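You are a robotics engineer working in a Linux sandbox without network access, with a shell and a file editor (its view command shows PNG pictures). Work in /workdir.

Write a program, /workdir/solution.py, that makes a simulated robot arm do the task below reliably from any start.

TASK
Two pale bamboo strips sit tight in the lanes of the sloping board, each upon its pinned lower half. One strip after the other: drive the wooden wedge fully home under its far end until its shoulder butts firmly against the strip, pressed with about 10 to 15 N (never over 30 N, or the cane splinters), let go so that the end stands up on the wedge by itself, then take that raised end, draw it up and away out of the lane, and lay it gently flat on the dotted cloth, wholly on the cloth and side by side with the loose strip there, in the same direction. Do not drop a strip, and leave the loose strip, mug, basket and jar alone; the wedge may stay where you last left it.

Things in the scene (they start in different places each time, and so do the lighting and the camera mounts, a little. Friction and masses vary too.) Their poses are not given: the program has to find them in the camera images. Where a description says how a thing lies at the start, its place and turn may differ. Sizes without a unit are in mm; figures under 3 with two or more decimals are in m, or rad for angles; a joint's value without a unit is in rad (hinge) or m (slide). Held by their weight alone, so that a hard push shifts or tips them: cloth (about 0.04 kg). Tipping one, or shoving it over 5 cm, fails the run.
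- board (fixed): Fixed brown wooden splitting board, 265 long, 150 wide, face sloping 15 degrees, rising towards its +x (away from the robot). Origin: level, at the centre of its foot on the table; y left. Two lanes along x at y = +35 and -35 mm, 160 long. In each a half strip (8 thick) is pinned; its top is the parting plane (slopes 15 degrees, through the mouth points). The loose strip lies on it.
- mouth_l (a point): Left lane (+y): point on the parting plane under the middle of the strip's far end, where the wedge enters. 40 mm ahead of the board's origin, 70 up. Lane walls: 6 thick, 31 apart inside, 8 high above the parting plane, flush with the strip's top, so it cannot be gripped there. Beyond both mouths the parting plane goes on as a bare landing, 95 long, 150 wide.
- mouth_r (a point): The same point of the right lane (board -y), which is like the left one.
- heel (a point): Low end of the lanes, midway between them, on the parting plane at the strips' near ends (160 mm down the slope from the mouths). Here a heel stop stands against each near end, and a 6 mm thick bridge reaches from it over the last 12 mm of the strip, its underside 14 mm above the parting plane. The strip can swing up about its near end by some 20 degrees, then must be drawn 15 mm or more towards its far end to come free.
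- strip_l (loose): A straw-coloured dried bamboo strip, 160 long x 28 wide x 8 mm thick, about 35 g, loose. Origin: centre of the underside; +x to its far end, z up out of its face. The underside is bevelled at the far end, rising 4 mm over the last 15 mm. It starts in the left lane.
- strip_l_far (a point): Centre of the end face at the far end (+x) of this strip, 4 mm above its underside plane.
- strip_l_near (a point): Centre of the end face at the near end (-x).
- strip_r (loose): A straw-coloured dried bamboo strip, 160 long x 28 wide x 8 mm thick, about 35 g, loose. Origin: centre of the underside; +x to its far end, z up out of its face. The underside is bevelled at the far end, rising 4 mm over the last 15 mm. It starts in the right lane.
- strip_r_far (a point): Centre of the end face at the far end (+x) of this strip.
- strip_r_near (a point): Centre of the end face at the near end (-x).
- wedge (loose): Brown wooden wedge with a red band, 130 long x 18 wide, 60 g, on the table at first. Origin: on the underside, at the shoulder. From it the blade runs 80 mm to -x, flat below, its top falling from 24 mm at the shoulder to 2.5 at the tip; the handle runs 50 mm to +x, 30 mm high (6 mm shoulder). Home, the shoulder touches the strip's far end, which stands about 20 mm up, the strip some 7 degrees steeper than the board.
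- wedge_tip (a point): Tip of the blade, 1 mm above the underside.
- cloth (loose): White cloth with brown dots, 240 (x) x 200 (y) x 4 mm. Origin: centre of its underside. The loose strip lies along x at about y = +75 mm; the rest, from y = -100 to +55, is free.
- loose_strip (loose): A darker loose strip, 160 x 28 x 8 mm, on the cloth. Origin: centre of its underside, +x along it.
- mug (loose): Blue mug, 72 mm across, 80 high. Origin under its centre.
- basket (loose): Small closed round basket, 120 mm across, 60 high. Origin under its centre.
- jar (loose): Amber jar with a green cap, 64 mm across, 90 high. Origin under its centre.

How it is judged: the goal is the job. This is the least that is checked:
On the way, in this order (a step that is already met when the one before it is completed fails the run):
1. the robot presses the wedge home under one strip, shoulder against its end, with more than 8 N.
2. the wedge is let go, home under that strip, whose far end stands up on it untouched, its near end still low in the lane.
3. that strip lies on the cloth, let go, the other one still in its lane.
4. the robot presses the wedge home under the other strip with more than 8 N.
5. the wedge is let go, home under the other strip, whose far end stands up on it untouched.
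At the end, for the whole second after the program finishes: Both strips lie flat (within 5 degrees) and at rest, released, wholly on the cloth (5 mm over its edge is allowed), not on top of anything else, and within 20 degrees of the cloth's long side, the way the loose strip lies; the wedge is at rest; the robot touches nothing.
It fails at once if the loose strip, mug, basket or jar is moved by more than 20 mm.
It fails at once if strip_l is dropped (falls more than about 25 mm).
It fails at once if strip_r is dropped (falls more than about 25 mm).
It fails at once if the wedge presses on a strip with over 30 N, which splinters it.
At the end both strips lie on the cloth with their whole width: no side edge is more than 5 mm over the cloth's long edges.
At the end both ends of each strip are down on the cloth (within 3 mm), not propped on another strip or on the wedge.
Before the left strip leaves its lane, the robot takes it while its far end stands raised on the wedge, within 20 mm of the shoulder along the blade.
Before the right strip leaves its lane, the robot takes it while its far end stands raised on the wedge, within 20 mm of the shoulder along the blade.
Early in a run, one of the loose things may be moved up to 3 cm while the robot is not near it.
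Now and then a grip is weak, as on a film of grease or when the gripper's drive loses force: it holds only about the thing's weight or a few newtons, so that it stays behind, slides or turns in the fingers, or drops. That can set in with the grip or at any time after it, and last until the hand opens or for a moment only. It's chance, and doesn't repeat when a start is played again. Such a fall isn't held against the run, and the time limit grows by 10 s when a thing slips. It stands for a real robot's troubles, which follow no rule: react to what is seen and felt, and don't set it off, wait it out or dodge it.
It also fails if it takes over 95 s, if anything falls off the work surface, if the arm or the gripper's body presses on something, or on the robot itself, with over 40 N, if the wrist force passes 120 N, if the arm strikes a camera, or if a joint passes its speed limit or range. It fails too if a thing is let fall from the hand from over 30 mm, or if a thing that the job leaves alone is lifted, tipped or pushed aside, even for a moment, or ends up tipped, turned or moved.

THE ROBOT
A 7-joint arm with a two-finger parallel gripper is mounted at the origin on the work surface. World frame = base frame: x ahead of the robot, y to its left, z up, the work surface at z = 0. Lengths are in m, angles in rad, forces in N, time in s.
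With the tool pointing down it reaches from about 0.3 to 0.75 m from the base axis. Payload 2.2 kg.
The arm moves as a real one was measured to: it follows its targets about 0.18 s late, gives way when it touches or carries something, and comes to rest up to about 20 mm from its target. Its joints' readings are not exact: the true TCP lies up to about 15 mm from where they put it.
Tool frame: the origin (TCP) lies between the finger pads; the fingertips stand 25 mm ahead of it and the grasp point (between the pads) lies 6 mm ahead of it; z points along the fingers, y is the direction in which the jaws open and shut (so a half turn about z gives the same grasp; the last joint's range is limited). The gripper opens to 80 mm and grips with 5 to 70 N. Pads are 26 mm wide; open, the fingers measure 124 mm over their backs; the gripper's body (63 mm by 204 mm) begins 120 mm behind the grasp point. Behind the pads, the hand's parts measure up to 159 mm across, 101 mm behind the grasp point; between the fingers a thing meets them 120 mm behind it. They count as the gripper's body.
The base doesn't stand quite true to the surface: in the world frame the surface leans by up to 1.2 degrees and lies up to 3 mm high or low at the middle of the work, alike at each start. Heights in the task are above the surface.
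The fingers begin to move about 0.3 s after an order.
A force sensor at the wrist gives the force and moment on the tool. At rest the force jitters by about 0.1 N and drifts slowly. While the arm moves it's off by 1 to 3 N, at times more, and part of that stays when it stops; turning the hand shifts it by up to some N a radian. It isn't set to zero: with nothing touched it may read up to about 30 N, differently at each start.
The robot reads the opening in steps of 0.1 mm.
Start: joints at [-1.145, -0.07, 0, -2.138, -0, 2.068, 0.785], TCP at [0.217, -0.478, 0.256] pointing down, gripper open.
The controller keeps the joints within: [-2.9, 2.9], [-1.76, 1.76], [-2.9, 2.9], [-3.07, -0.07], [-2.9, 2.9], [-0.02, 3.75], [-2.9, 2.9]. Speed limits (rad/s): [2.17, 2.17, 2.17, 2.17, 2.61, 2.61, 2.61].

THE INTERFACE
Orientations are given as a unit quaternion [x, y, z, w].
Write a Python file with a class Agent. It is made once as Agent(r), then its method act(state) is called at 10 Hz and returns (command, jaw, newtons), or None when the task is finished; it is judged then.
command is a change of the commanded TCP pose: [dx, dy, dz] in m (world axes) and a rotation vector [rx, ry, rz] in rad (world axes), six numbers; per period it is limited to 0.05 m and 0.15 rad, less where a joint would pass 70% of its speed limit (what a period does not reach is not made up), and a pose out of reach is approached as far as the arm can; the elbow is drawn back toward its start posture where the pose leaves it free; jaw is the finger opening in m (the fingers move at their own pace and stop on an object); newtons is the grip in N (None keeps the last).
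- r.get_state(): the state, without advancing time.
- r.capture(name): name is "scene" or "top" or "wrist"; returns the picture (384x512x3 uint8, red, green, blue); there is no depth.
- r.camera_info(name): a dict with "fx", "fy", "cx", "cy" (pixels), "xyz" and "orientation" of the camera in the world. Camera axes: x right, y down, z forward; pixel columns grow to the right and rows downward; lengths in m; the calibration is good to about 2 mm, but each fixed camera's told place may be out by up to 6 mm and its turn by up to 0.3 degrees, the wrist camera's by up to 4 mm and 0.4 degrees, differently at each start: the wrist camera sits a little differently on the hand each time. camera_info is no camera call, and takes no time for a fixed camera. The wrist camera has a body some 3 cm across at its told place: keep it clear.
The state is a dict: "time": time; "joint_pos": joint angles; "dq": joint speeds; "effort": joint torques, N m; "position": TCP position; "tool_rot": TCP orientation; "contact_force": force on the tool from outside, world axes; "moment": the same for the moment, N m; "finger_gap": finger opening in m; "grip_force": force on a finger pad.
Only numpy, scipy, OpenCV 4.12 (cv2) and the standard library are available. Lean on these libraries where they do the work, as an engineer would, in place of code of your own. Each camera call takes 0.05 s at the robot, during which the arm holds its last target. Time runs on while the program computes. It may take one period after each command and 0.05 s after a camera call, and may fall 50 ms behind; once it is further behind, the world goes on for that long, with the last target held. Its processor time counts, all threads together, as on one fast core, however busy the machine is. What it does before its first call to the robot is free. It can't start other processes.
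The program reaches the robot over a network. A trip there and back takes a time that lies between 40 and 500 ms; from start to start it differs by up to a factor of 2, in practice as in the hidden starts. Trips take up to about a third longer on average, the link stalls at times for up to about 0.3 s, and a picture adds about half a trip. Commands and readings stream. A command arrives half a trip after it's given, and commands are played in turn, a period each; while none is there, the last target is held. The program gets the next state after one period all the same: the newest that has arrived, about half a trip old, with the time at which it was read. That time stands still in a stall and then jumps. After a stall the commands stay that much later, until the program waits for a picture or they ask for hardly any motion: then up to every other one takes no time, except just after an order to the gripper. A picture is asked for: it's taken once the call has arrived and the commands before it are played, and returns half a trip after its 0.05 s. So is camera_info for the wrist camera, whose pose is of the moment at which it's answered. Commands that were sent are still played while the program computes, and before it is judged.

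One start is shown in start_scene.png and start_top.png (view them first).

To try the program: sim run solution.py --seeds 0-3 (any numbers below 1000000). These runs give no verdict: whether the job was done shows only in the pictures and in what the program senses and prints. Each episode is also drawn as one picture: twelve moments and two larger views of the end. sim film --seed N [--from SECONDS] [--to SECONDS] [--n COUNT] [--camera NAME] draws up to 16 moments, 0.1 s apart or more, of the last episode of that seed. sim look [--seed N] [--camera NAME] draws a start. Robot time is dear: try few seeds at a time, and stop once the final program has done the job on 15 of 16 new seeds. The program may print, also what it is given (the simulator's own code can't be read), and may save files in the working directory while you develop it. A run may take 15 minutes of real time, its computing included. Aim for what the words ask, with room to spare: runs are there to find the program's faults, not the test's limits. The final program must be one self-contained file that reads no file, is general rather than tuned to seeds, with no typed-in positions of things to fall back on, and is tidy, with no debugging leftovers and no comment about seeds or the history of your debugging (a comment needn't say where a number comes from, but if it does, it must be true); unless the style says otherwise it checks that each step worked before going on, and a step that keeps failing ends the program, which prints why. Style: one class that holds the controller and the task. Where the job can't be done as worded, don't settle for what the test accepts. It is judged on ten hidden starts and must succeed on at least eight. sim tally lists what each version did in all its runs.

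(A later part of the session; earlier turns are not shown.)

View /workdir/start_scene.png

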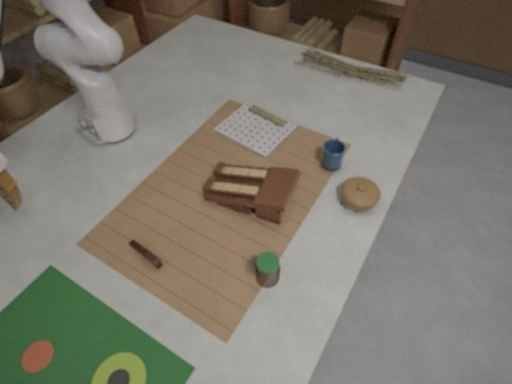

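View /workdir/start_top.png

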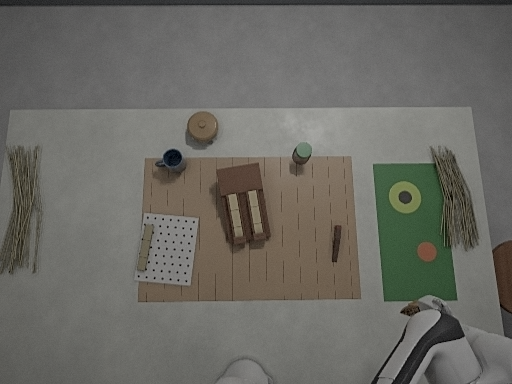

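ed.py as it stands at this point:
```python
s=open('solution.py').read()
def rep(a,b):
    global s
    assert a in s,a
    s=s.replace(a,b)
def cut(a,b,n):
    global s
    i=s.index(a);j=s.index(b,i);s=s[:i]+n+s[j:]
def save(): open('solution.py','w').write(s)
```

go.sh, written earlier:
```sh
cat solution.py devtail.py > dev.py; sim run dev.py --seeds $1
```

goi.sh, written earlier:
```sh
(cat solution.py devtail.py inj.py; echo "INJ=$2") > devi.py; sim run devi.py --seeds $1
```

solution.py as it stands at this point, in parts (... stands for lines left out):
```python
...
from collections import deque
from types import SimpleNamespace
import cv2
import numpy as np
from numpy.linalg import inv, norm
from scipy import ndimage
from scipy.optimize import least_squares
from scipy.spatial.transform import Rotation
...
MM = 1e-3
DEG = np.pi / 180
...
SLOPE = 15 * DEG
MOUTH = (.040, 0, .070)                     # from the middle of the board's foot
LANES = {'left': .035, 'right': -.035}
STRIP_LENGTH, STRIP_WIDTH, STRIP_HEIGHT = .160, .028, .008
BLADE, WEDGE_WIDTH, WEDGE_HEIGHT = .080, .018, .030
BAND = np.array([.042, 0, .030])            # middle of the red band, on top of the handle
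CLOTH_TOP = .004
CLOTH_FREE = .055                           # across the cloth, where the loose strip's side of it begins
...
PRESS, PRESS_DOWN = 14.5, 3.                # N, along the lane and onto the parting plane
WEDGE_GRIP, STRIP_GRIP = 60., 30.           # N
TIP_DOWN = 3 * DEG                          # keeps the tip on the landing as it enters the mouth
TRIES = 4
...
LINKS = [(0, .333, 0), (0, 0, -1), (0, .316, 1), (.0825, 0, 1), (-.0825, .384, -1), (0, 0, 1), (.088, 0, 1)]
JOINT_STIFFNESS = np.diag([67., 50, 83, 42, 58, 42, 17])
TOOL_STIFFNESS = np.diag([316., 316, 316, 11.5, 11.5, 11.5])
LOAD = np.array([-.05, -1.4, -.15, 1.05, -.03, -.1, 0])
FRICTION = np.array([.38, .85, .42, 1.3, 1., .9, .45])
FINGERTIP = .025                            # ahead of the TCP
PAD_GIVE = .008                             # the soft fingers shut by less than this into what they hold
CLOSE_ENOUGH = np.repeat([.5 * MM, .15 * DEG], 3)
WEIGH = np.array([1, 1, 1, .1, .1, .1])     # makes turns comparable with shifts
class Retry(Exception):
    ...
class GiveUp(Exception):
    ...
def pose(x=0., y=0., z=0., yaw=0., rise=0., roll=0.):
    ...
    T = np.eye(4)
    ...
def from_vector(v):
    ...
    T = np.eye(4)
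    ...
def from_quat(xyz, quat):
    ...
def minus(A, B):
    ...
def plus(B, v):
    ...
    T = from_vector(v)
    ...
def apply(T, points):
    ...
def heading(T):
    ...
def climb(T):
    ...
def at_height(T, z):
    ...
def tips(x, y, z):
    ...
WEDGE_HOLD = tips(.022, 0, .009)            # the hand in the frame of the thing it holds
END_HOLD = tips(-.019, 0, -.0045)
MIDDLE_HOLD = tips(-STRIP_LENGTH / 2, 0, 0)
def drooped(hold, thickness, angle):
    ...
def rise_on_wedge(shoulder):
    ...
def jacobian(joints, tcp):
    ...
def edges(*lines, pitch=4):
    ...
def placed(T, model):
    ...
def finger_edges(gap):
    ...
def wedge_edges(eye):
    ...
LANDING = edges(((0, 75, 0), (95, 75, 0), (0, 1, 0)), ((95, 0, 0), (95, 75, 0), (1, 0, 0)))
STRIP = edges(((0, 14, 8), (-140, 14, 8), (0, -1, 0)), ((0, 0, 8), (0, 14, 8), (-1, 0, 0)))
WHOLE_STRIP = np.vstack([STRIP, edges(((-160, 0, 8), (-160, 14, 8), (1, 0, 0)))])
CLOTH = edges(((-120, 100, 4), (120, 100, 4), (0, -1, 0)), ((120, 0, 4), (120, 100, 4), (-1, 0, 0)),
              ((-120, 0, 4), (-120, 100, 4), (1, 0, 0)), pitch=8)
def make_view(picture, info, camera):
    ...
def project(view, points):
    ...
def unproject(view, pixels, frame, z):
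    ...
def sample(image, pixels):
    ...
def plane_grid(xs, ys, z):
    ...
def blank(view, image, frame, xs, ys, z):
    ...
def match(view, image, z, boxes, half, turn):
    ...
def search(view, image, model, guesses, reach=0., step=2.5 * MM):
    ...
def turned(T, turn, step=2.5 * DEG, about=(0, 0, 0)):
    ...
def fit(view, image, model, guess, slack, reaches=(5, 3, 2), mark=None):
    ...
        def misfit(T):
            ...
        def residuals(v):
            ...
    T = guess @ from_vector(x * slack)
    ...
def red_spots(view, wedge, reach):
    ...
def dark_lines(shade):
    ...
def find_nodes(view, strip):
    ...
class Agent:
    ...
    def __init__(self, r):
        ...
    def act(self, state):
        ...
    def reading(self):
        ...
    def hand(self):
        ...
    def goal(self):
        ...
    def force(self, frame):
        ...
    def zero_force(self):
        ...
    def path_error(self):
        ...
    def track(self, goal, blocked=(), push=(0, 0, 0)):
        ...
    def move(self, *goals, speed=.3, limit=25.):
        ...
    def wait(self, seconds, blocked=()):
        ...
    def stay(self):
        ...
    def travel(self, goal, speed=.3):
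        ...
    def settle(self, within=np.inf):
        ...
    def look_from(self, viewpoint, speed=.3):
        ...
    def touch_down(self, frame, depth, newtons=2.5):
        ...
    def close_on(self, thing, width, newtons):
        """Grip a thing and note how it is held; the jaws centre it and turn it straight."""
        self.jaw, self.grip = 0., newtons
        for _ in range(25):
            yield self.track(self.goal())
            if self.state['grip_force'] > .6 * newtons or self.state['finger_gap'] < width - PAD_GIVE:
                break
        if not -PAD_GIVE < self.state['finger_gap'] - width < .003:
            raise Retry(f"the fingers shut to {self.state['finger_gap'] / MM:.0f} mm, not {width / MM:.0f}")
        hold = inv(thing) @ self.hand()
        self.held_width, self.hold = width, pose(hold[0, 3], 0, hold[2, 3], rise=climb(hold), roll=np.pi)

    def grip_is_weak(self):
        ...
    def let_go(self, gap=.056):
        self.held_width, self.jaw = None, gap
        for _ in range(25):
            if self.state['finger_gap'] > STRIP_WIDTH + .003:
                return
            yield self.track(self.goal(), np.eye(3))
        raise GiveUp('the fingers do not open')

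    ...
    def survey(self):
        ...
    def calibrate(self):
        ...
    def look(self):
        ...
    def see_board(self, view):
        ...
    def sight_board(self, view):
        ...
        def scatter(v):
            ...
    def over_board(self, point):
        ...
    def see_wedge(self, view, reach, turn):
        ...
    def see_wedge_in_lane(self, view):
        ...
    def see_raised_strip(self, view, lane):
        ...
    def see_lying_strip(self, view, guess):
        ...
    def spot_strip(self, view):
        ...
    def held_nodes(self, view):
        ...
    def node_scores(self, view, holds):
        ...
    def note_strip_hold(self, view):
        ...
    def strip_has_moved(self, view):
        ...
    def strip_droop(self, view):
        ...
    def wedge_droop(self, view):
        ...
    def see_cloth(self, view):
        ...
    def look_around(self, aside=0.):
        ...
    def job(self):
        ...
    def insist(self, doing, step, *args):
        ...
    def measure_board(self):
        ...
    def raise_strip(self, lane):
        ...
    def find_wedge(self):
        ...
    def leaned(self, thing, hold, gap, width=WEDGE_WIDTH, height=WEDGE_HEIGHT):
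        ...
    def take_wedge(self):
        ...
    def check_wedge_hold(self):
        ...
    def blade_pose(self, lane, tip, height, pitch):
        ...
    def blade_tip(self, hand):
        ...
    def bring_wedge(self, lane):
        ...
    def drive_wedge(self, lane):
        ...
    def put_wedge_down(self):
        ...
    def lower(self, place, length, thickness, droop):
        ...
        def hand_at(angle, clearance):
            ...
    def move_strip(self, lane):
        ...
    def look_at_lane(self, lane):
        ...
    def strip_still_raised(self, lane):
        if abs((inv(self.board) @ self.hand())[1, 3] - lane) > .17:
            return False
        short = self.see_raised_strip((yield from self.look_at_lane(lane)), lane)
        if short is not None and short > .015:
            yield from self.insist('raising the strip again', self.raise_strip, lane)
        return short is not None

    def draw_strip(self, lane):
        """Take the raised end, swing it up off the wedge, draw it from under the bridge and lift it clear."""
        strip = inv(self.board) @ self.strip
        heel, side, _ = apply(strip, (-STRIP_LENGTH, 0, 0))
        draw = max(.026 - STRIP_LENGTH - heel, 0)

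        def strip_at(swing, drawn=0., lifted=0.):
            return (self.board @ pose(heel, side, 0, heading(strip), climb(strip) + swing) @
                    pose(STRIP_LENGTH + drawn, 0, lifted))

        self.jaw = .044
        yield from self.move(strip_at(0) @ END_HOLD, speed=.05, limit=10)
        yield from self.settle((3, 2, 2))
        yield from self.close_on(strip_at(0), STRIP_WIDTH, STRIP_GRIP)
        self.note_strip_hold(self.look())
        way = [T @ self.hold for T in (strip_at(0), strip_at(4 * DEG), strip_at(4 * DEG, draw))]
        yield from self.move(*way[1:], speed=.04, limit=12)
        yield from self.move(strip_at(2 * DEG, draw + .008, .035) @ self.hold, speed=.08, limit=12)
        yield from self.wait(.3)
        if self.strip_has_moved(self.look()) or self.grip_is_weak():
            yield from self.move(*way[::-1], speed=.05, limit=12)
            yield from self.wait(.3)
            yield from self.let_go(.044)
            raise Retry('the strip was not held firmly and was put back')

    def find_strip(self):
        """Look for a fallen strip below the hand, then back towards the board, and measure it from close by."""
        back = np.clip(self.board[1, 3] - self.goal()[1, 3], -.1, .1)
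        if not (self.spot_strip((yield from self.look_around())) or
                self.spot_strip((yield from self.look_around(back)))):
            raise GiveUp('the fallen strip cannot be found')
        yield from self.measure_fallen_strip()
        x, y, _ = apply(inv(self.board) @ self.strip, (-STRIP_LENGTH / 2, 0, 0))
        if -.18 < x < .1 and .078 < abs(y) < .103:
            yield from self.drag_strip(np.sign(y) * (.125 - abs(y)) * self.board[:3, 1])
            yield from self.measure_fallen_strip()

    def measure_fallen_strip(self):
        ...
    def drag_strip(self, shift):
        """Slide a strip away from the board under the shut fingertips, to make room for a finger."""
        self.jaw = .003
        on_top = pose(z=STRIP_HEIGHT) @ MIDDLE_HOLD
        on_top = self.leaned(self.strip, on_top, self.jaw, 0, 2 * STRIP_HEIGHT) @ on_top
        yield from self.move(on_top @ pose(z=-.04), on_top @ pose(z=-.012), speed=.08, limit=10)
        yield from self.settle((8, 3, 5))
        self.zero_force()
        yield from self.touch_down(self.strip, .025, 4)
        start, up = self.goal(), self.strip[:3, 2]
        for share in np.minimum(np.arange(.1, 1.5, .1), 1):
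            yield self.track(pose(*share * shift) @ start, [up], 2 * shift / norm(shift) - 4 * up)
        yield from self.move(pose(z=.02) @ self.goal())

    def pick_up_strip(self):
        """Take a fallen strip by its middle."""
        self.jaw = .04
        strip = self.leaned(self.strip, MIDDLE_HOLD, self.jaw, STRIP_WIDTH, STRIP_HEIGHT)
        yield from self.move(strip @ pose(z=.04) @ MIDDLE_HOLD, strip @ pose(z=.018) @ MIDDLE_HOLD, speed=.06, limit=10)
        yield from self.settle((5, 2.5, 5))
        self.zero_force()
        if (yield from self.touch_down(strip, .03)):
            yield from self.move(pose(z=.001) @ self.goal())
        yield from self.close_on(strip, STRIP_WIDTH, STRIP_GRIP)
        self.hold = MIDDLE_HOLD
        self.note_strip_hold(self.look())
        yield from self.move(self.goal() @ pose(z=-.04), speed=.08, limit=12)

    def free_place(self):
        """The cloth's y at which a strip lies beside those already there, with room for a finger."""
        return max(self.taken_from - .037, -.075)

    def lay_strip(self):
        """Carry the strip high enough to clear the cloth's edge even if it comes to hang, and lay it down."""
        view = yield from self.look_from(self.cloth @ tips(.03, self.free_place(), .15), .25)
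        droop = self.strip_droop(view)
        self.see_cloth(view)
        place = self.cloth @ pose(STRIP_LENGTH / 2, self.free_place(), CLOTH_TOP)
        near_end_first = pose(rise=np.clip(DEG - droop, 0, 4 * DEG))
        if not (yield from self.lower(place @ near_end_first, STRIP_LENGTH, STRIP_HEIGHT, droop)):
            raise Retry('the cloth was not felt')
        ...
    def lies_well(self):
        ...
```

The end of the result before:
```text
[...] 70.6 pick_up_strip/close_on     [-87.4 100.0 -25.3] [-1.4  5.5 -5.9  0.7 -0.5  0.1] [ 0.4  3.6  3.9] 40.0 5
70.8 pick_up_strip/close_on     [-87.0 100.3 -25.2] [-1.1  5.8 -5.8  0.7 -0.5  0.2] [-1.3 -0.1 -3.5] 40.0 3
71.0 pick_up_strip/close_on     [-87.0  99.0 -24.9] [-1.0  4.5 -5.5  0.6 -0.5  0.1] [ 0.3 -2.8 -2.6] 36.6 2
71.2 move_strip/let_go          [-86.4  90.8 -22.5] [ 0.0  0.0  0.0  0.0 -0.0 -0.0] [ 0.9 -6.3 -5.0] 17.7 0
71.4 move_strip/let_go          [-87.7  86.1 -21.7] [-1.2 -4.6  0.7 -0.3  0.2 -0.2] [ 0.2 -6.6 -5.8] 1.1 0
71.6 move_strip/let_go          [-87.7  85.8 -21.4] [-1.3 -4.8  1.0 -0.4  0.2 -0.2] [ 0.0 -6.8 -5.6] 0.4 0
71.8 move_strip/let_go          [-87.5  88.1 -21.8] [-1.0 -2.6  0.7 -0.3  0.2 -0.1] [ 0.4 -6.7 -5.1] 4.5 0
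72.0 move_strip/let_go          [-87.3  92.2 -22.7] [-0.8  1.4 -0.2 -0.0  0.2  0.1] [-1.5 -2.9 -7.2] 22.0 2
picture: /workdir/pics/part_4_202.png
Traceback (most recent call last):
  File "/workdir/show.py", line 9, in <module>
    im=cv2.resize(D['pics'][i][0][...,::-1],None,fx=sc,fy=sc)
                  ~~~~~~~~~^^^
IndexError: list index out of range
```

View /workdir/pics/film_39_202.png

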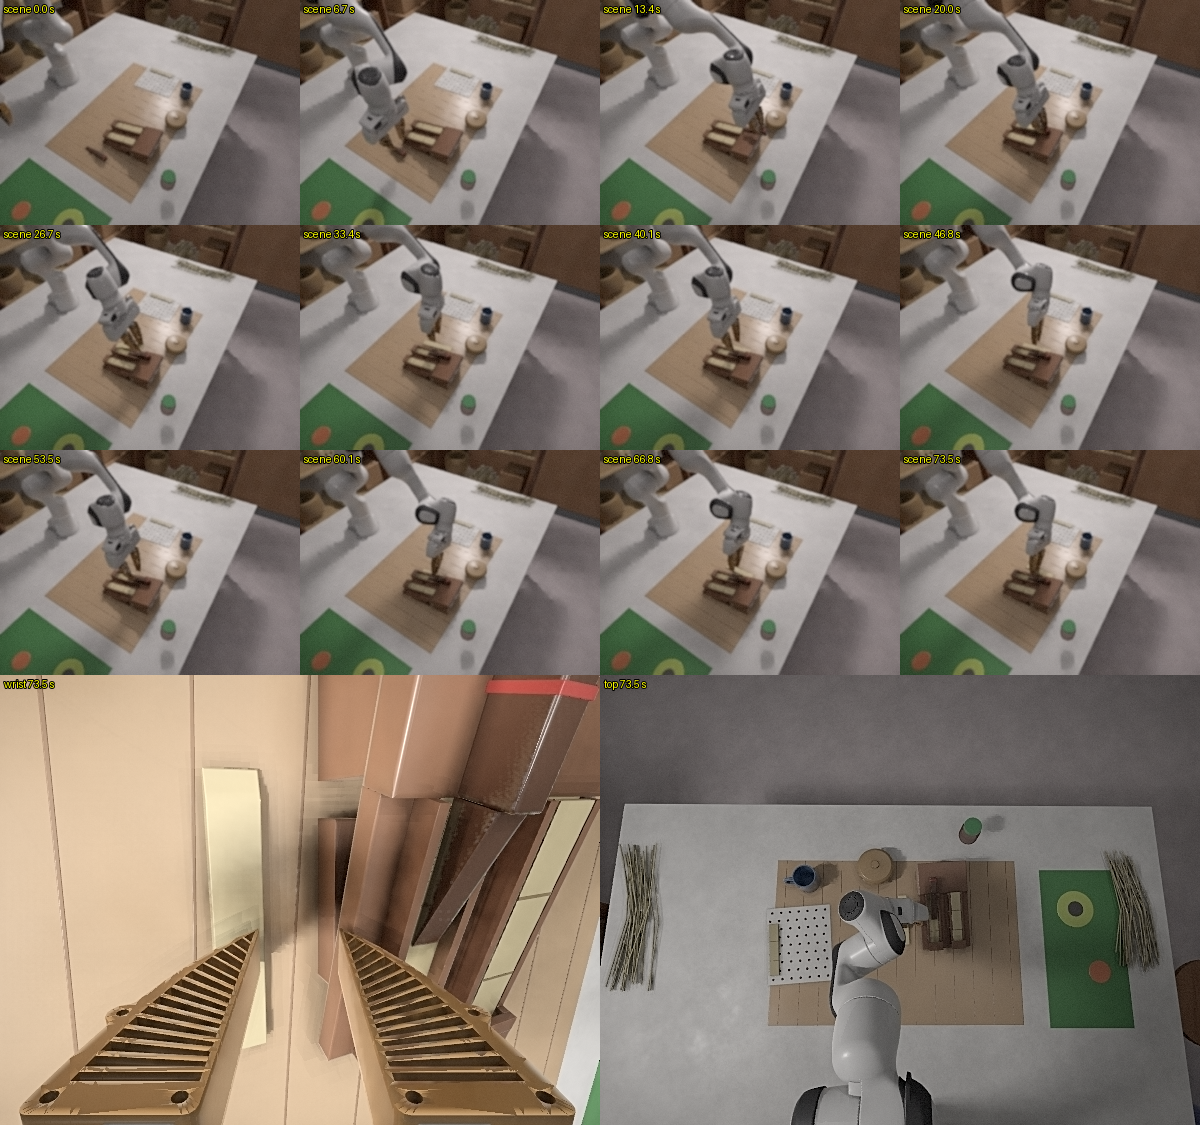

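```bash
cd /workdir && cat > e24.py <<'E'
from ed import *
rep(".078 < abs(y) < .103",".078 < abs(y) < .128")
rep("(.125 - abs(y))","(.145 - abs(y))")
rep('''        yield from self.move(pose(z=.02) @ self.goal())
''','''        yield from self.move(pose(z=.02) @ self.goal())
        self.strip = pose(*shift) @ self.strip
''')
cut("        strip = self.leaned(self.strip, MIDDLE_HOLD","        self.hold = MIDDLE_HOLD",'''        yield from self.move(self.strip @ pose(z=.018) @ MIDDLE_HOLD, speed=.08, limit=10)
        yield from self.settle((5, 2.5, 5))
        self.zero_force()
        yield from self.touch_down(self.strip, .03)
        yield from self.close_on(self.strip, STRIP_WIDTH, STRIP_GRIP)
''')
rep('''        if abs((inv(self.board) @ self.hand())[1, 3] - lane) > .17:
''','''        """Whether a strip that was lost over the board has come to rest on the wedge again."""
        _, y, z = apply(inv(self.board) @ self.hand(), (0, 0, FINGERTIP))
        if abs(y - lane) > .17 or z < 0:
''')
rep('''        on_top = pose(z=STRIP_HEIGHT) @ MIDDLE_HOLD
        on_top = self.leaned(self.strip, on_top, self.jaw, 0, 2 * STRIP_HEIGHT) @ on_top
''','''        on_top = self.leaned(self.strip @ pose(z=STRIP_HEIGHT), MIDDLE_HOLD, self.jaw, 0, 0) @ MIDDLE_HOLD
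''')
save()
E
python3 e24.py; sh goi.sh 202 "[('lay_strip',1)]";  sh goi.sh 19 "[('draw_strip',36)]"
```

```text
seed 202: ran (87.63 s, 0.53 s of it while the program computed)
  peaks (forces smoothed over 0.04 s; joint_speed as a share of its limit): {'wrist_N': 16.6, 'joint_speed': 0.39}
  printed:
    wd 0.0 11 s, raising the left strip: the wedge is not held firmly
    wd 0.0 wd 0.0 wd 0.1 INJECT lay_strip 32.675
    35 s, moving the left strip: it slipped out of the fingers
    laid 45s [-49.8 108.3 -45.6 112.6] [-329.6 -353.7 -301.9 -326. ] [-5.5 -6.  -5.1 -5.5]
    sd 0 laid 57s [-85.2  74.8 -85.2  74.8] [-0.1  0.1 27.9 28.1] [4.1 4.1 4.1 4.1]
    wd 0.0 wd 0.0 wd 0.1 sd 1 laid 86s [-77.6  82.4 -77.3  82.7] [-53.6 -54.9 -25.6 -26.9] [4.1 4.1 4.1 4.1]
    Both strips lie on the cloth.
    d/r_119063.pkl twist [ 0.3 -0.4  2.6]
seed 202 drawn, picture: /workdir/pics/film_40_202.png
1 run
seed 19: ran (74.89 s, 0.31 s of it while the program computed)
  peaks (forces smoothed over 0.04 s; joint_speed as a share of its limit): {'wrist_N': 14.76, 'joint_speed': 0.43}
  printed:
    wd 0.0 wd 0.0 wd 0.4 INJECT draw_strip 29.2667
    31 s, moving the left strip: it slipped out of the fingers
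    sd 1 laid 44s [-82.4  77.5 -81.9  78.1] [ 8.1  5.  36.1 33. ] [4.1 4.1 4.1 4.1]
    wd 0.0 wd -0.5 wd 0.2 sd 0 laid 73s [-80.   80.  -79.3  80.6] [-45.1 -48.7 -17.1 -20.7] [4.1 4.1 4.1 4.1]
    Both strips lie on the cloth.
    d/r_273765.pkl twist [ 0.3 -0.6  2.2]
seed 19 drawn, picture: /workdir/pics/film_41_19.png
1 run
```

```bash
cd /workdir && awk 'length>120{print FNR": "length}' solution.py; python3 -m pyflakes solution.py; sim run solution.py --seeds 210-213; sim run solution.py --seeds 214-217
```

```text
seed 210: ran (80.93 s, 0.41 s of it while the program computed)
  peaks (forces smoothed over 0.04 s; joint_speed as a share of its limit): {'wrist_N': 14.82, 'joint_speed': 0.33}
  printed:
    30 s, moving the left strip: the strip was not held firmly and was put back
    66 s, moving the right strip: the strip was not held firmly and was put back
    Both strips lie on the cloth.
seed 211: ran (64.38 s, 0.33 s of it while the program computed)
  peaks (forces smoothed over 0.04 s; joint_speed as a share of its limit): {'wrist_N': 14.48, 'joint_speed': 0.37}
  printed:
    Both strips lie on the cloth.
seed 212: ran (65.76 s, 0.41 s of it while the program computed)
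  peaks (forces smoothed over 0.04 s; joint_speed as a share of its limit): {'wrist_N': 16.04, 'joint_speed': 0.35}
  printed:
    Both strips lie on the cloth.
seed 213: ran (92.87 s, 0.43 s of it while the program computed)
  peaks (forces smoothed over 0.04 s; joint_speed as a share of its limit): {'wrist_N': 14.71, 'joint_speed': 0.35}
  printed:
    12 s, raising the left strip: the wedge is not held firmly
    48 s, raising the right strip: the wedge is not held firmly
    69 s, moving the right strip: the strip was not held firmly and was put back
    78 s, moving the right strip: the strip was not held firmly and was put back
    Both strips lie on the cloth.
seed 210 drawn, picture: /workdir/pics/film_45_210.png
seed 211 drawn, picture: /workdir/pics/film_45_211.png
seed 212 drawn, picture: /workdir/pics/film_45_212.png
seed 213 drawn, picture: /workdir/pics/film_45_213.png
4 run
seed 214: ran (64.76 s, 0.33 s of it while the program computed)
  peaks (forces smoothed over 0.04 s; joint_speed as a share of its limit): {'wrist_N': 15.57, 'joint_speed': 0.4}
  printed:
    Both strips lie on the cloth.
seed 215: ran (77.87 s, 0.39 s of it while the program computed)
  peaks (forces smoothed over 0.04 s; joint_speed as a share of its limit): {'wrist_N': 14.45, 'joint_speed': 0.32}
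  printed:
    11 s, raising the left strip: the wedge is not held firmly
    36 s, moving the left strip: the strip was not held firmly and was put back
    Both strips lie on the cloth.
seed 216: ran (63.32 s, 0.22 s of it while the program computed)
  peaks (forces smoothed over 0.04 s; joint_speed as a share of its limit): {'wrist_N': 14.95, 'joint_speed': 0.33}
  printed:
    Both strips lie on the cloth.
seed 217: ran (67.83 s, 0.29 s of it while the program computed)
  peaks (forces smoothed over 0.04 s; joint_speed as a share of its limit): {'wrist_N': 14.96, 'joint_speed': 0.4}
  printed:
    Both strips lie on the cloth.
seed 214 drawn, picture: /workdir/pics/film_49_214.png
seed 215 drawn, picture: /workdir/pics/film_49_215.png
seed 216 drawn, picture: /workdir/pics/film_49_216.png
seed 217 drawn, picture: /workdir/pics/film_49_217.png
4 run
```

```bash
cd /workdir && python3 show.py 119063 l 9.8 11.8; cat >> devtail.py <<'E'
    def strip_has_moved(s,v):
        c=cv2.matchTemplate(s.held_nodes(v)[1], s.nodes_in_hand[6:-6], cv2.TM_CCORR_NORMED).ravel()
        print('pic',len(_D['pics'])-1,'corr',(c*100).astype(int),s.state['grip_force']); return super().strip_has_moved(v)
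E
sh go.sh 213; sh go.sh 210; 
```

```bash
cd /workdir && sim film --seed 215 --from 30.5 --to 36.5 --n 16 --camera wrist
```

```text
9.8 take_wedge/close_on        [-154.5 -124.1  -29.3] [-1.7  0.7 -1.0 -0.0  0.0 -0.1] [-0.4  0.0 -0.1] 38.0 0
9.9 take_wedge/close_on        [-154.5 -124.0  -29.3] [-1.7  0.8 -1.0 -0.0  0.0 -0.1] [-0.5 -0.3 -0.0] 32.6 0
10.0 take_wedge/close_on        [-154.4 -123.9  -29.3] [-1.6  0.9 -1.1 -0.0  0.0 -0.1] [-0.2 -0.2  0.1] 23.1 0
10.3 put_wedge_down/wait        [-154.4 -123.8  -29.3] [ 0.0  0.0  0.0 -0.0 -0.0  0.0] [-0.5 -0.2 -0.0] 17.2 10
10.4 put_wedge_down/wait        [-154.4 -123.8  -29.3] [ 0.0  0.0  0.0  0.0 -0.0  0.0] [-0.5 -0.2  0.0] 17.9 2
10.5 put_wedge_down/let_go      [-154.4 -123.8  -29.3] [ 0.0  0.0 -0.0  0.0 -0.0 -0.0] [-0.5 -0.1  0.1] 17.9 1
10.6 put_wedge_down/let_go      [-154.4 -123.8  -29.3] [ 0.0  0.0  0.0  0.0 -0.0  0.0] [-0.4 -0.1  0.2] 17.9 1
10.7 put_wedge_down/let_go      [-154.4 -123.8  -29.3] [-0.0  0.0 -0.0  0.0  0.0  0.0] [-0.4 -0.1  0.2] 17.9 1
10.8 put_wedge_down/let_go      [-154.4 -123.8  -29.3] [ 0.0  0.0  0.0  0.0 -0.0  0.0] [-0.5 -0.2  0.3] 17.9 1
10.9 put_wedge_down/let_go      [-154.4 -123.8  -29.3] [ 0.0  0.0  0.0  0.0  0.0  0.0] [-0.4 -0.1  0.2] 17.9 1
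11.0 put_wedge_down/let_go      [-154.4 -123.8  -29.3] [ 0.0  0.0  0.0  0.0  0.0  0.0] [-0.5 -0.2 -0.1] 24.9 0
11.1 travel/move                [-154.4 -123.8  -29.3] [-0.9  0.1 -3.5  0.0  0.0  0.0] [-0.5 -0.0  0.1] 34.3 0
11.2 travel/move                [-154.4 -123.8  -29.3] [ -3.4   0.2 -12.7   0.0   0.0   0.0] [-0.5 -0.1  0.2] 37.5 0
11.3 travel/move                [-154.4 -123.8  -29.3] [ -7.0   0.4 -26.1   0.0   0.0   0.0] [-0.4 -0.2 -0.0] 38.0 0
11.4 travel/move                [-154.0 -123.9  -28.9] [-11.0   0.6 -41.6  -0.0  -0.0   0.0] [-0.9  0.3 -0.3] 38.0 0
11.5 travel/move                [-152.9 -124.2  -26.0] [-14.4   0.6 -55.4  -0.1  -0.1   0.0] [-0.8 -0.0 -0.7] 38.0 0
11.6 travel/move                [-150.6 -124.3  -17.4] [-16.4   0.8 -62.7  -0.0  -0.1  -0.0] [-0.7 -1.0 -0.1] 44.1 0
11.7 travel/move                [-147.3 -124.3   -4.1] [-15.5   1.0 -63.1  -0.1  -0.1   0.0] [-0.5 -1.2 -0.1] 49.3 0
11.8 travel/move                [-143.1 -124.2   12.9] [ -9.3   1.0 -53.1  -0.5  -0.1   0.1] [-0.6 -0.5 -0.5] 50.0 0
seed 213: ran (77.6 s, 0.5 s of it while the program computed)
  peaks (forces smoothed over 0.04 s; joint_speed as a share of its limit): {'wrist_N': 14.9, 'joint_speed': 0.35}
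  printed:
    wd 0.0 wd 0.0 wd 0.6 29 s, moving the left strip: it slipped out of the fingers
    35 s, moving the left strip: it slipped out of the fingers
    pic 15 corr [ 0  0  0  0 26 80 97 54 11  0  0  0  0] 29.995245784521103
    sd 1 laid 48s [-83.5  76.5 -83.1  76.9] [ 3.2  0.9 31.2 28.9] [4.1 4.  4.1 4. ]
    wd 0.0 wd 0.0 wd -0.1 pic 24 corr [ 0  0  0  0 26 80 97 54 12  0  0  0  0] 29.999120235443115
    sd 1 laid 76s [-79.8  80.2 -79.9  80.1] [-51.8 -51.2 -23.8 -23.2] [4.1 4.1 4.1 4.1]
    Both strips lie on the cloth.
    d/r_515484.pkl twist [ 0.3 -0.6  2.2]
seed 213 drawn, picture: /workdir/pics/film_50_213.png
1 run
seed 210: ran (63.89 s, 0.39 s of it while the program computed)
  peaks (forces smoothed over 0.04 s; joint_speed as a share of its limit): {'wrist_N': 14.28, 'joint_speed': 0.33}
  printed:
    wd 0.0 wd -0.1 wd -0.2 pic 11 corr [ 0  0  0  1 21 70 99 63 15  0  0  0  0] 29.994743317365646
    sd 0 laid 36s [-79.8  80.2 -80.   80. ] [ 2.2  3.4 30.2 31.4] [4.1 4.1 4.1 4.1]
    wd 0.0 wd -0.1 wd 0.0 pic 20 corr [ 0  0  0  9 42 86 95 58 15  0  0  0  0] 29.99734327197075
    sd 0 laid 63s [-80.   80.  -80.2  79.8] [-51.7 -50.6 -23.7 -22.6] [4.1 4.1 4.1 4.1]
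    Both strips lie on the cloth.
    d/r_238370.pkl twist [ 0.2 -0.4  2.2]
seed 210 drawn, picture: /workdir/pics/film_51_210.png
1 run
```

```text
picture: /workdir/pics/part_5_215.png
```

View /workdir/pics/part_5_215.png

```bash
cd /workdir && python3 show.py 515484 l 25.5 29; python3 show.py 515484 l 32.5 35.5
```

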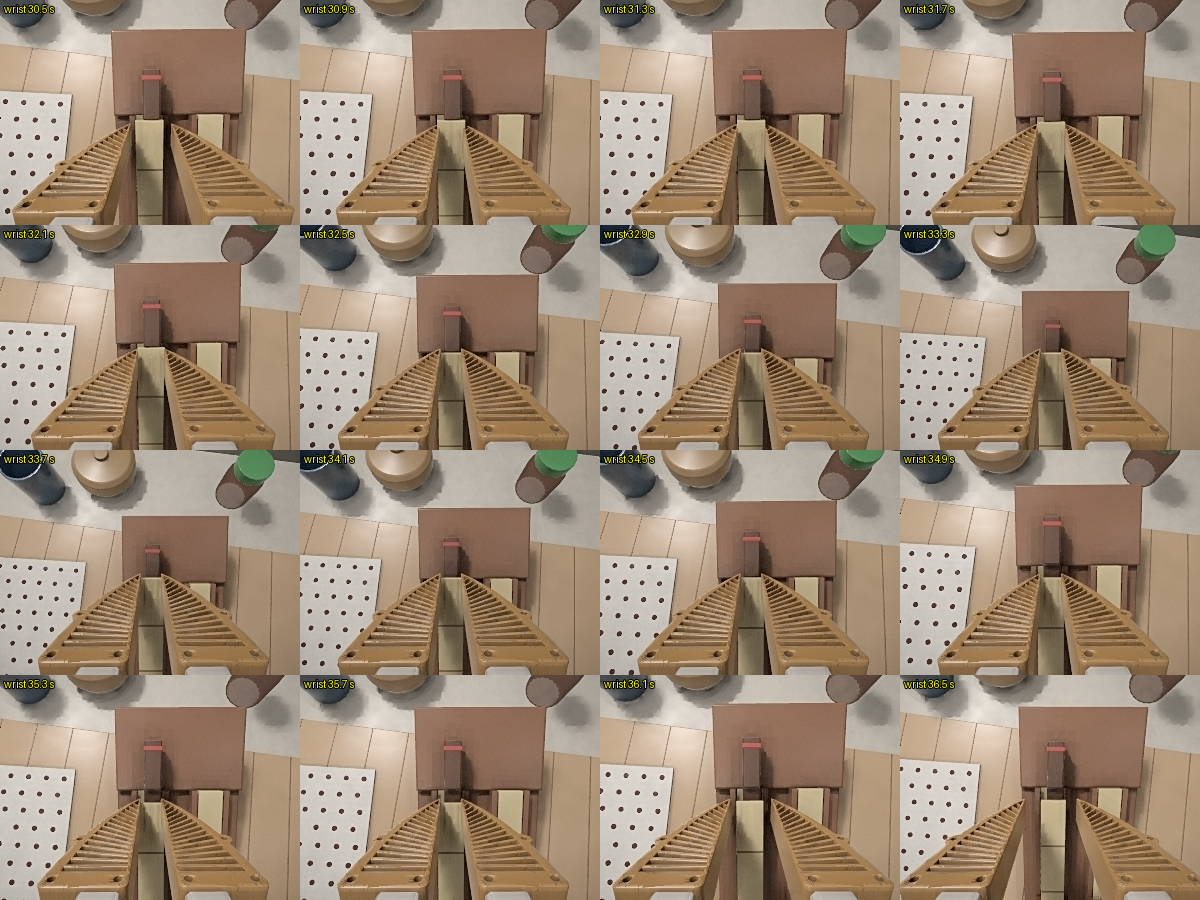

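```text
25.6 draw_strip/settle          [-19.6  33.8  15.1] [-1.8 -0.5  0.0  0.1  0.1 -0.7] [ 0.1 -0.1  0.9] 44.0 0
25.6 draw_strip/close_on        [-19.4  33.8  15.2] [-1.6 -0.5  0.1  0.1  0.1 -0.7] [ 0.2  0.1  0.8] 44.0 0
25.8 draw_strip/close_on        [-19.3  33.8  15.3] [-1.6 -0.5  0.1  0.1  0.1 -0.7] [ 0.3  0.0  0.7] 44.0 0
25.9 draw_strip/close_on        [-19.3  33.8  15.3] [-1.6 -0.5  0.1  0.1  0.1 -0.7] [ 0.2  0.1  0.8] 44.0 0
25.9 draw_strip/close_on        [-19.3  33.8  15.3] [-1.6 -0.5  0.1  0.1  0.1 -0.7] [ 0.2  0.2  0.6] 44.0 0
26.1 draw_strip/close_on        [-19.3  33.8  15.3] [-1.6 -0.5  0.1  0.1  0.1 -0.5] [ 0.1  0.0  0.6] 43.2 0
26.1 draw_strip/close_on        [-19.3  33.8  15.3] [-1.6 -0.5  0.1  0.1  0.1 -0.4] [ 0.2  0.2  0.7] 35.5 0
26.2 draw_strip/close_on        [-19.1  33.8  15.3] [-1.4 -0.5  0.2  0.1  0.0 -0.3] [ 0.4  0.1  0.9] 25.9 12
26.5 draw_strip/move            [-19.1  33.8  15.3] [-1.2 -0.5 -0.1  0.1  0.2 -0.2] [ 0.4  0.1  0.8] 25.4 30
26.6 draw_strip/move            [-19.1  33.8  15.3] [-0.8 -0.5 -1.0  0.1  0.5 -0.1] [ 0.4  0.1  0.7] 24.3 22
26.7 draw_strip/move            [-19.1  33.8  15.4] [-0.2 -0.5 -2.3  0.0  1.1 -0.1] [ 0.2  0.1  0.8] 27.3 3
26.8 draw_strip/move            [-18.9  33.8  15.5] [ 0.9 -0.5 -4.0  0.0  1.8 -0.0] [-0.2  0.1  0.9] 27.3 3
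26.9 draw_strip/move            [-17.4  33.7  16.1] [ 3.1 -0.6 -5.3  0.0  2.3  0.1] [ 0.1  0.5  0.3] 27.3 3
27.0 draw_strip/move            [-15.9  33.6  16.7] [ 5.4 -0.7 -6.9  0.0  2.7  0.3] [-0.1  0.4  0.7] 27.3 3
27.1 draw_strip/move            [-15.2  33.8  17.0] [ 3.8 -0.5 -8.3  0.0  2.5  0.4] [ 0.0  0.3  0.7] 27.3 3
27.2 draw_strip/move            [-15.0  34.0  17.6] [-1.7 -0.3 -8.9  0.0  1.7  0.4] [ 0.5  0.2  0.7] 27.3 3
27.3 draw_strip/move            [-15.2  34.4  19.0] [-7.1  0.0 -8.6  0.1  0.9  0.3] [ 0.3  0.3 -0.1] 27.3 3
27.4 draw_strip/move            [-15.4  34.4  20.8] [-11.8   0.1  -7.8   0.0   0.3   0.3] [-1.6  0.1  0.0] 27.3 3
27.5 draw_strip/move            [-13.4  34.4  22.0] [-13.2   0.1  -7.4   0.0   0.3   0.3] [-0.7 -0.2  0.3] 27.3 3
27.6 draw_strip/move            [-9.8 34.4 23.7] [-11.8   0.1  -6.1   0.1   0.3   0.3] [-0.6 -0.3  0.3] 27.1 3
27.7 draw_strip/move            [-5.3 34.2 25.9] [-8.2 -0.1 -4.0  0.1  0.2  0.3] [ 0.2 -0.4  0.6] 26.9 3
27.8 draw_strip/move            [-1.3 34.2 28.0] [-4.6 -0.1 -5.1  0.0 -0.0  0.3] [ 0.1 -0.5  0.7] 26.3 3
27.9 draw_strip/move            [  1.6  34.3  29.5] [ -2.6   0.0 -11.2   0.0  -0.5   0.3] [-0.2 -0.1  0.7] 25.8 3
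28.0 draw_strip/move            [  3.2  34.3  30.3] [ -2.0   0.0 -19.3   0.0  -1.1   0.3] [-0.2  0.4  0.7] 25.4 3
28.1 move_strip/let_go          [  3.9  34.3  31.0] [ 0.0  0.0  0.0  0.0 -0.0 -0.0] [-0.9  0.3  0.9] 16.9 13
28.2 move_strip/let_go          [  4.9  34.4  33.8] [ 1.1  0.1  2.9  0.0  0.4  0.0] [-0.0  0.5  0.1] 2.6 0
28.3 move_strip/let_go          [  6.7  34.6  39.9] [ 3.1  0.4  8.9  0.0  0.7  0.0] [ 1.0  0.3  1.4] 0.4 0
28.4 move_strip/let_go          [  8.5  34.6  42.0] [  4.7   0.3  11.0   0.0   0.4   0.0] [ 0.8  0.2  1.2] 0.4 0
28.5 move_strip/let_go          [  6.8  34.5  39.0] [ 3.0  0.3  8.0  0.0  0.4  0.0] [ 0.3  0.1  0.6] 0.8 0
28.6 move_strip/let_go          [  5.4  34.5  36.1] [ 1.7  0.2  5.2  0.0  0.5  0.0] [-0.1  0.1  0.4] 8.2 0
28.7 move_strip/let_go          [  5.2  34.5  34.9] [ 1.4  0.2  3.9  0.0  0.4  0.0] [ 0.1  0.2  0.8] 17.8 0
28.8 move_strip/let_go          [  5.4  34.5  34.8] [ 1.6  0.2  3.9  0.0  0.4  0.0] [ 0.2 -0.2  1.2] 27.0 0
28.9 look_at_lane/move          [  5.7  34.5  35.0] [ 2.7  0.2  3.7  0.0 -0.2  0.0] [ 0.1 -0.0  0.9] 37.0 0
32.5 draw_strip/close_on        [-17.5  33.2  19.5] [-1.5  0.4  0.5  0.0  0.0  0.1] [ 0.7  0.6  1.1] 27.4 2
32.9 draw_strip/move            [-17.4  33.3  19.5] [-1.3  0.4  0.2  0.0  0.2  0.1] [ 0.2  0.3  0.6] 27.9 1
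33.0 draw_strip/move            [-17.4  33.3  19.5] [-0.8  0.4 -0.9  0.0  0.6  0.1] [ 0.1  0.2  0.5] 27.9 1
33.1 draw_strip/move            [-17.3  33.2  19.6] [ 0.0  0.4 -2.4  0.0  1.2  0.1] [ 0.1  0.1  0.6] 27.9 1
33.2 draw_strip/move            [-16.9  33.2  19.8] [ 1.4  0.4 -4.1  0.0  1.9  0.1] [-0.0  0.1  0.2] 27.9 1
33.3 draw_strip/move            [-15.5  33.2  20.5] [ 3.7  0.3 -5.6  0.0  2.5  0.1] [-0.1 -0.1  0.1] 27.9 1
33.4 draw_strip/move            [-13.6  33.2  21.4] [ 6.5  0.4 -7.0  0.0  2.9  0.1] [ 0.1  0.2  0.8] 27.9 1
33.5 draw_strip/move            [-12.6  33.5  21.9] [ 3.2  0.7 -8.0  0.0  2.3  0.0] [ 0.2  0.1  0.2] 27.8 1
33.6 draw_strip/move            [-12.6  33.7  22.5] [-2.4  1.0 -8.8  0.1  1.5 -0.1] [ 0.2  0.4  0.2] 27.8 1
33.7 draw_strip/move            [-13.3  33.9  23.6] [-8.1  1.1 -8.9  0.1  0.7 -0.1] [-0.5  0.2  0.6] 27.8 1
33.8 draw_strip/move            [-12.7  33.8  24.8] [-11.2   1.1  -8.6   0.1   0.6  -0.1] [-0.2 -0.1  0.6] 27.7 1
33.9 draw_strip/move            [-9.7 33.8 26.4] [-10.7   1.1  -7.6   0.1   0.3  -0.1] [-0.1 -0.4  0.7] 27.6 1
34.0 draw_strip/move            [-6.0 33.8 28.2] [-7.9  1.1 -6.0  0.1  0.2 -0.1] [ 0.1  0.0  0.6] 27.3 1
34.1 move_strip/let_go          [-2.3 33.6 30.0] [ 0.0  0.0  0.0  0.0 -0.0 -0.0] [-1.1 -0.0  3.6] 16.9 2
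34.2 move_strip/let_go          [  1.4  33.5  31.9] [ 3.7 -0.1  1.9 -0.0 -0.1 -0.0] [-0.5 -0.3  1.2] 2.6 0
34.3 move_strip/let_go          [  3.4  33.4  32.9] [ 5.6 -0.2  2.9 -0.0 -0.2 -0.0] [ 0.5 -0.0  0.9] 0.4 0
34.4 move_strip/let_go          [  3.0  33.4  32.7] [ 5.2 -0.2  2.7 -0.0 -0.1 -0.0] [ 0.0 -0.1  0.5] 0.4 0
34.5 move_strip/let_go          [  2.0  33.4  32.2] [ 4.4 -0.2  2.2  0.0 -0.0 -0.0] [-0.0 -0.4  0.5] 0.8 0
34.6 move_strip/let_go          [  1.6  33.4  32.0] [ 4.0 -0.2  2.0  0.0  0.0 -0.0] [-0.1 -0.4  1.1] 8.2 0
34.7 move_strip/let_go          [  1.6  33.4  32.0] [ 3.9 -0.2  1.9  0.0  0.0 -0.0] [-0.3 -0.3  1.1] 17.8 0
34.8 move_strip/let_go          [  1.6  33.4  32.0] [ 3.9 -0.2  1.9  0.0  0.0 -0.0] [-0.2 -0.2  0.7] 27.8 0
34.9 look_at_lane/move          [  1.5  33.4  31.9] [ 4.3 -0.2  1.6  0.0 -0.4 -0.0] [-0.3 -0.2  0.7] 37.7 0
35.0 look_at_lane/move          [  1.5  33.4  31.9] [ 5.3 -0.3  0.6  0.0 -1.7 -0.1] [-0.1 -0.4  0.9] 43.0 0
35.1 look_at_lane/move          [  1.5  33.4  31.9] [ 6.9 -0.5 -0.9  0.0 -3.4 -0.2] [-0.3 -0.3  0.9] 43.9 0
35.2 look_at_lane/move          [  0.5  33.5  31.4] [ 7.9 -0.7 -3.1  0.0 -5.3 -0.3] [-0.0 -0.3  1.1] 44.0 0
35.3 look_at_lane/move          [-3.0 33.7 29.5] [ 6.8 -0.7 -6.6  0.1 -6.6 -0.4] [ 0.1  0.1  0.2] 44.4 0
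35.4 look_at_lane/move          [-6.8 34.2 28.4] [ 5.5 -0.4 -9.2  0.2 -7.1 -0.5] [-0.3 -0.2  0.6] 51.7 0
35.5 look_at_lane/move          [-9.9 35.1 29.2] [ 4.9  0.1 -9.7  0.3 -7.0 -0.5] [-0.2 -0.3  0.0] 55.4 0
```

```bash
cd /workdir && cat > e25.py <<'E'
from ed import *
cut("        self.note_strip_hold(self.look())\n        way","    def find_strip",'''        self.note_strip_hold(self.look())
        if self.grip_is_weak():
            yield from self.let_go(.044)
            raise Retry('the grip on the strip is weak')
        way = [T @ self.hold for T in (strip_at(0), strip_at(4 * DEG), strip_at(4 * DEG, draw))]
        yield from self.move(*way[1:], speed=.04, limit=12)
        if not self.grip_is_weak():
            yield from self.move(strip_at(2 * DEG, draw + .008, .035) @ self.hold, speed=.08, limit=12)
            yield from self.wait(.3)
            if not (self.strip_has_moved(self.look()) or self.grip_is_weak()):
                return
        yield from self.move(*way[::-1], speed=.05, limit=12)
        yield from self.wait(.3)
        yield from self.let_go(.044)
        raise Retry('the strip was not held firmly and was put back')

''')
rep('''        for _ in range(25):
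            yield self.track(self.goal())
            if self.state['grip_force'] > .6 * newtons or self.state['finger_gap'] < width - PAD_GIVE:
                break
''','''        touching = 0
        for _ in range(25):
            yield self.track(self.goal())
            gap = self.state['finger_gap']
            touching += gap < width + MM and self.state['time'] > self.last_time
            if self.state['grip_force'] > .6 * newtons or gap < width - PAD_GIVE or touching >= 4:
                break
''')
save()
E
python3 e25.py; python3 -m pyflakes solution.py; sim run solution.py --seeds 220-223; sim run solution.py --seeds 224-227
```

```text
seed 220: ran (64.46 s, 0.35 s of it while the program computed)
  peaks (forces smoothed over 0.04 s; joint_speed as a share of its limit): {'wrist_N': 14.9, 'joint_speed': 0.32}
  printed:
    Both strips lie on the cloth.
seed 221: ran (74.86 s, 0.38 s of it while the program computed)
  peaks (forces smoothed over 0.04 s; joint_speed as a share of its limit): {'wrist_N': 15.17, 'joint_speed': 0.35}
  printed:
    41 s, raising the right strip: the wedge is not held firmly
    59 s, moving the right strip: the grip on the strip is weak
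    Both strips lie on the cloth.
seed 222: ran (84.14 s, 0.31 s of it while the program computed)
  peaks (forces smoothed over 0.04 s; joint_speed as a share of its limit): {'wrist_N': 14.13, 'joint_speed': 0.35}
  printed:
    14 s, raising the left strip: the wedge is not held firmly
    26 s, raising the left strip: the wedge's tip did not bear on the landing
    Both strips lie on the cloth.
seed 223: ran (73.73 s, 0.31 s of it while the program computed)
  peaks (forces smoothed over 0.04 s; joint_speed as a share of its limit): {'wrist_N': 14.76, 'joint_speed': 0.39}
  printed:
    12 s, raising the left strip: the wedge is not held firmly
    Both strips lie on the cloth.
seed 220 drawn, picture: /workdir/pics/film_55_220.png
seed 221 drawn, picture: /workdir/pics/film_55_221.png
seed 222 drawn, picture: /workdir/pics/film_55_222.png
seed 223 drawn, picture: /workdir/pics/film_55_223.png
4 run
seed 224: ran (69.09 s, 0.35 s of it while the program computed)
  peaks (forces smoothed over 0.04 s; joint_speed as a share of its limit): {'wrist_N': 14.88, 'joint_speed': 0.3}
  printed:
    41 s, raising the right strip: it slipped out of the fingers
    Both strips lie on the cloth.
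seed 225: ran (65.14 s, 0.35 s of it while the program computed)
  peaks (forces smoothed over 0.04 s; joint_speed as a share of its limit): {'wrist_N': 15.24, 'joint_speed': 0.3}
  printed:
    Both strips lie on the cloth.
seed 226: ran (71.46 s, 0.33 s of it while the program computed)
  peaks (forces smoothed over 0.04 s; joint_speed as a share of its limit): {'wrist_N': 14.73, 'joint_speed': 0.38}
  printed:
    11 s, raising the left strip: the wedge is not held firmly
    Both strips lie on the cloth.
seed 227: ran (61.7 s, 0.3 s of it while the program computed)
  peaks (forces smoothed over 0.04 s; joint_speed as a share of its limit): {'wrist_N': 15.11, 'joint_speed': 0.33}
  printed:
    Both strips lie on the cloth.
seed 224 drawn, picture: /workdir/pics/film_59_224.png
seed 225 drawn, picture: /workdir/pics/film_59_225.png
seed 226 drawn, picture: /workdir/pics/film_59_226.png
seed 227 drawn, picture: /workdir/pics/film_59_227.png
4 run
```

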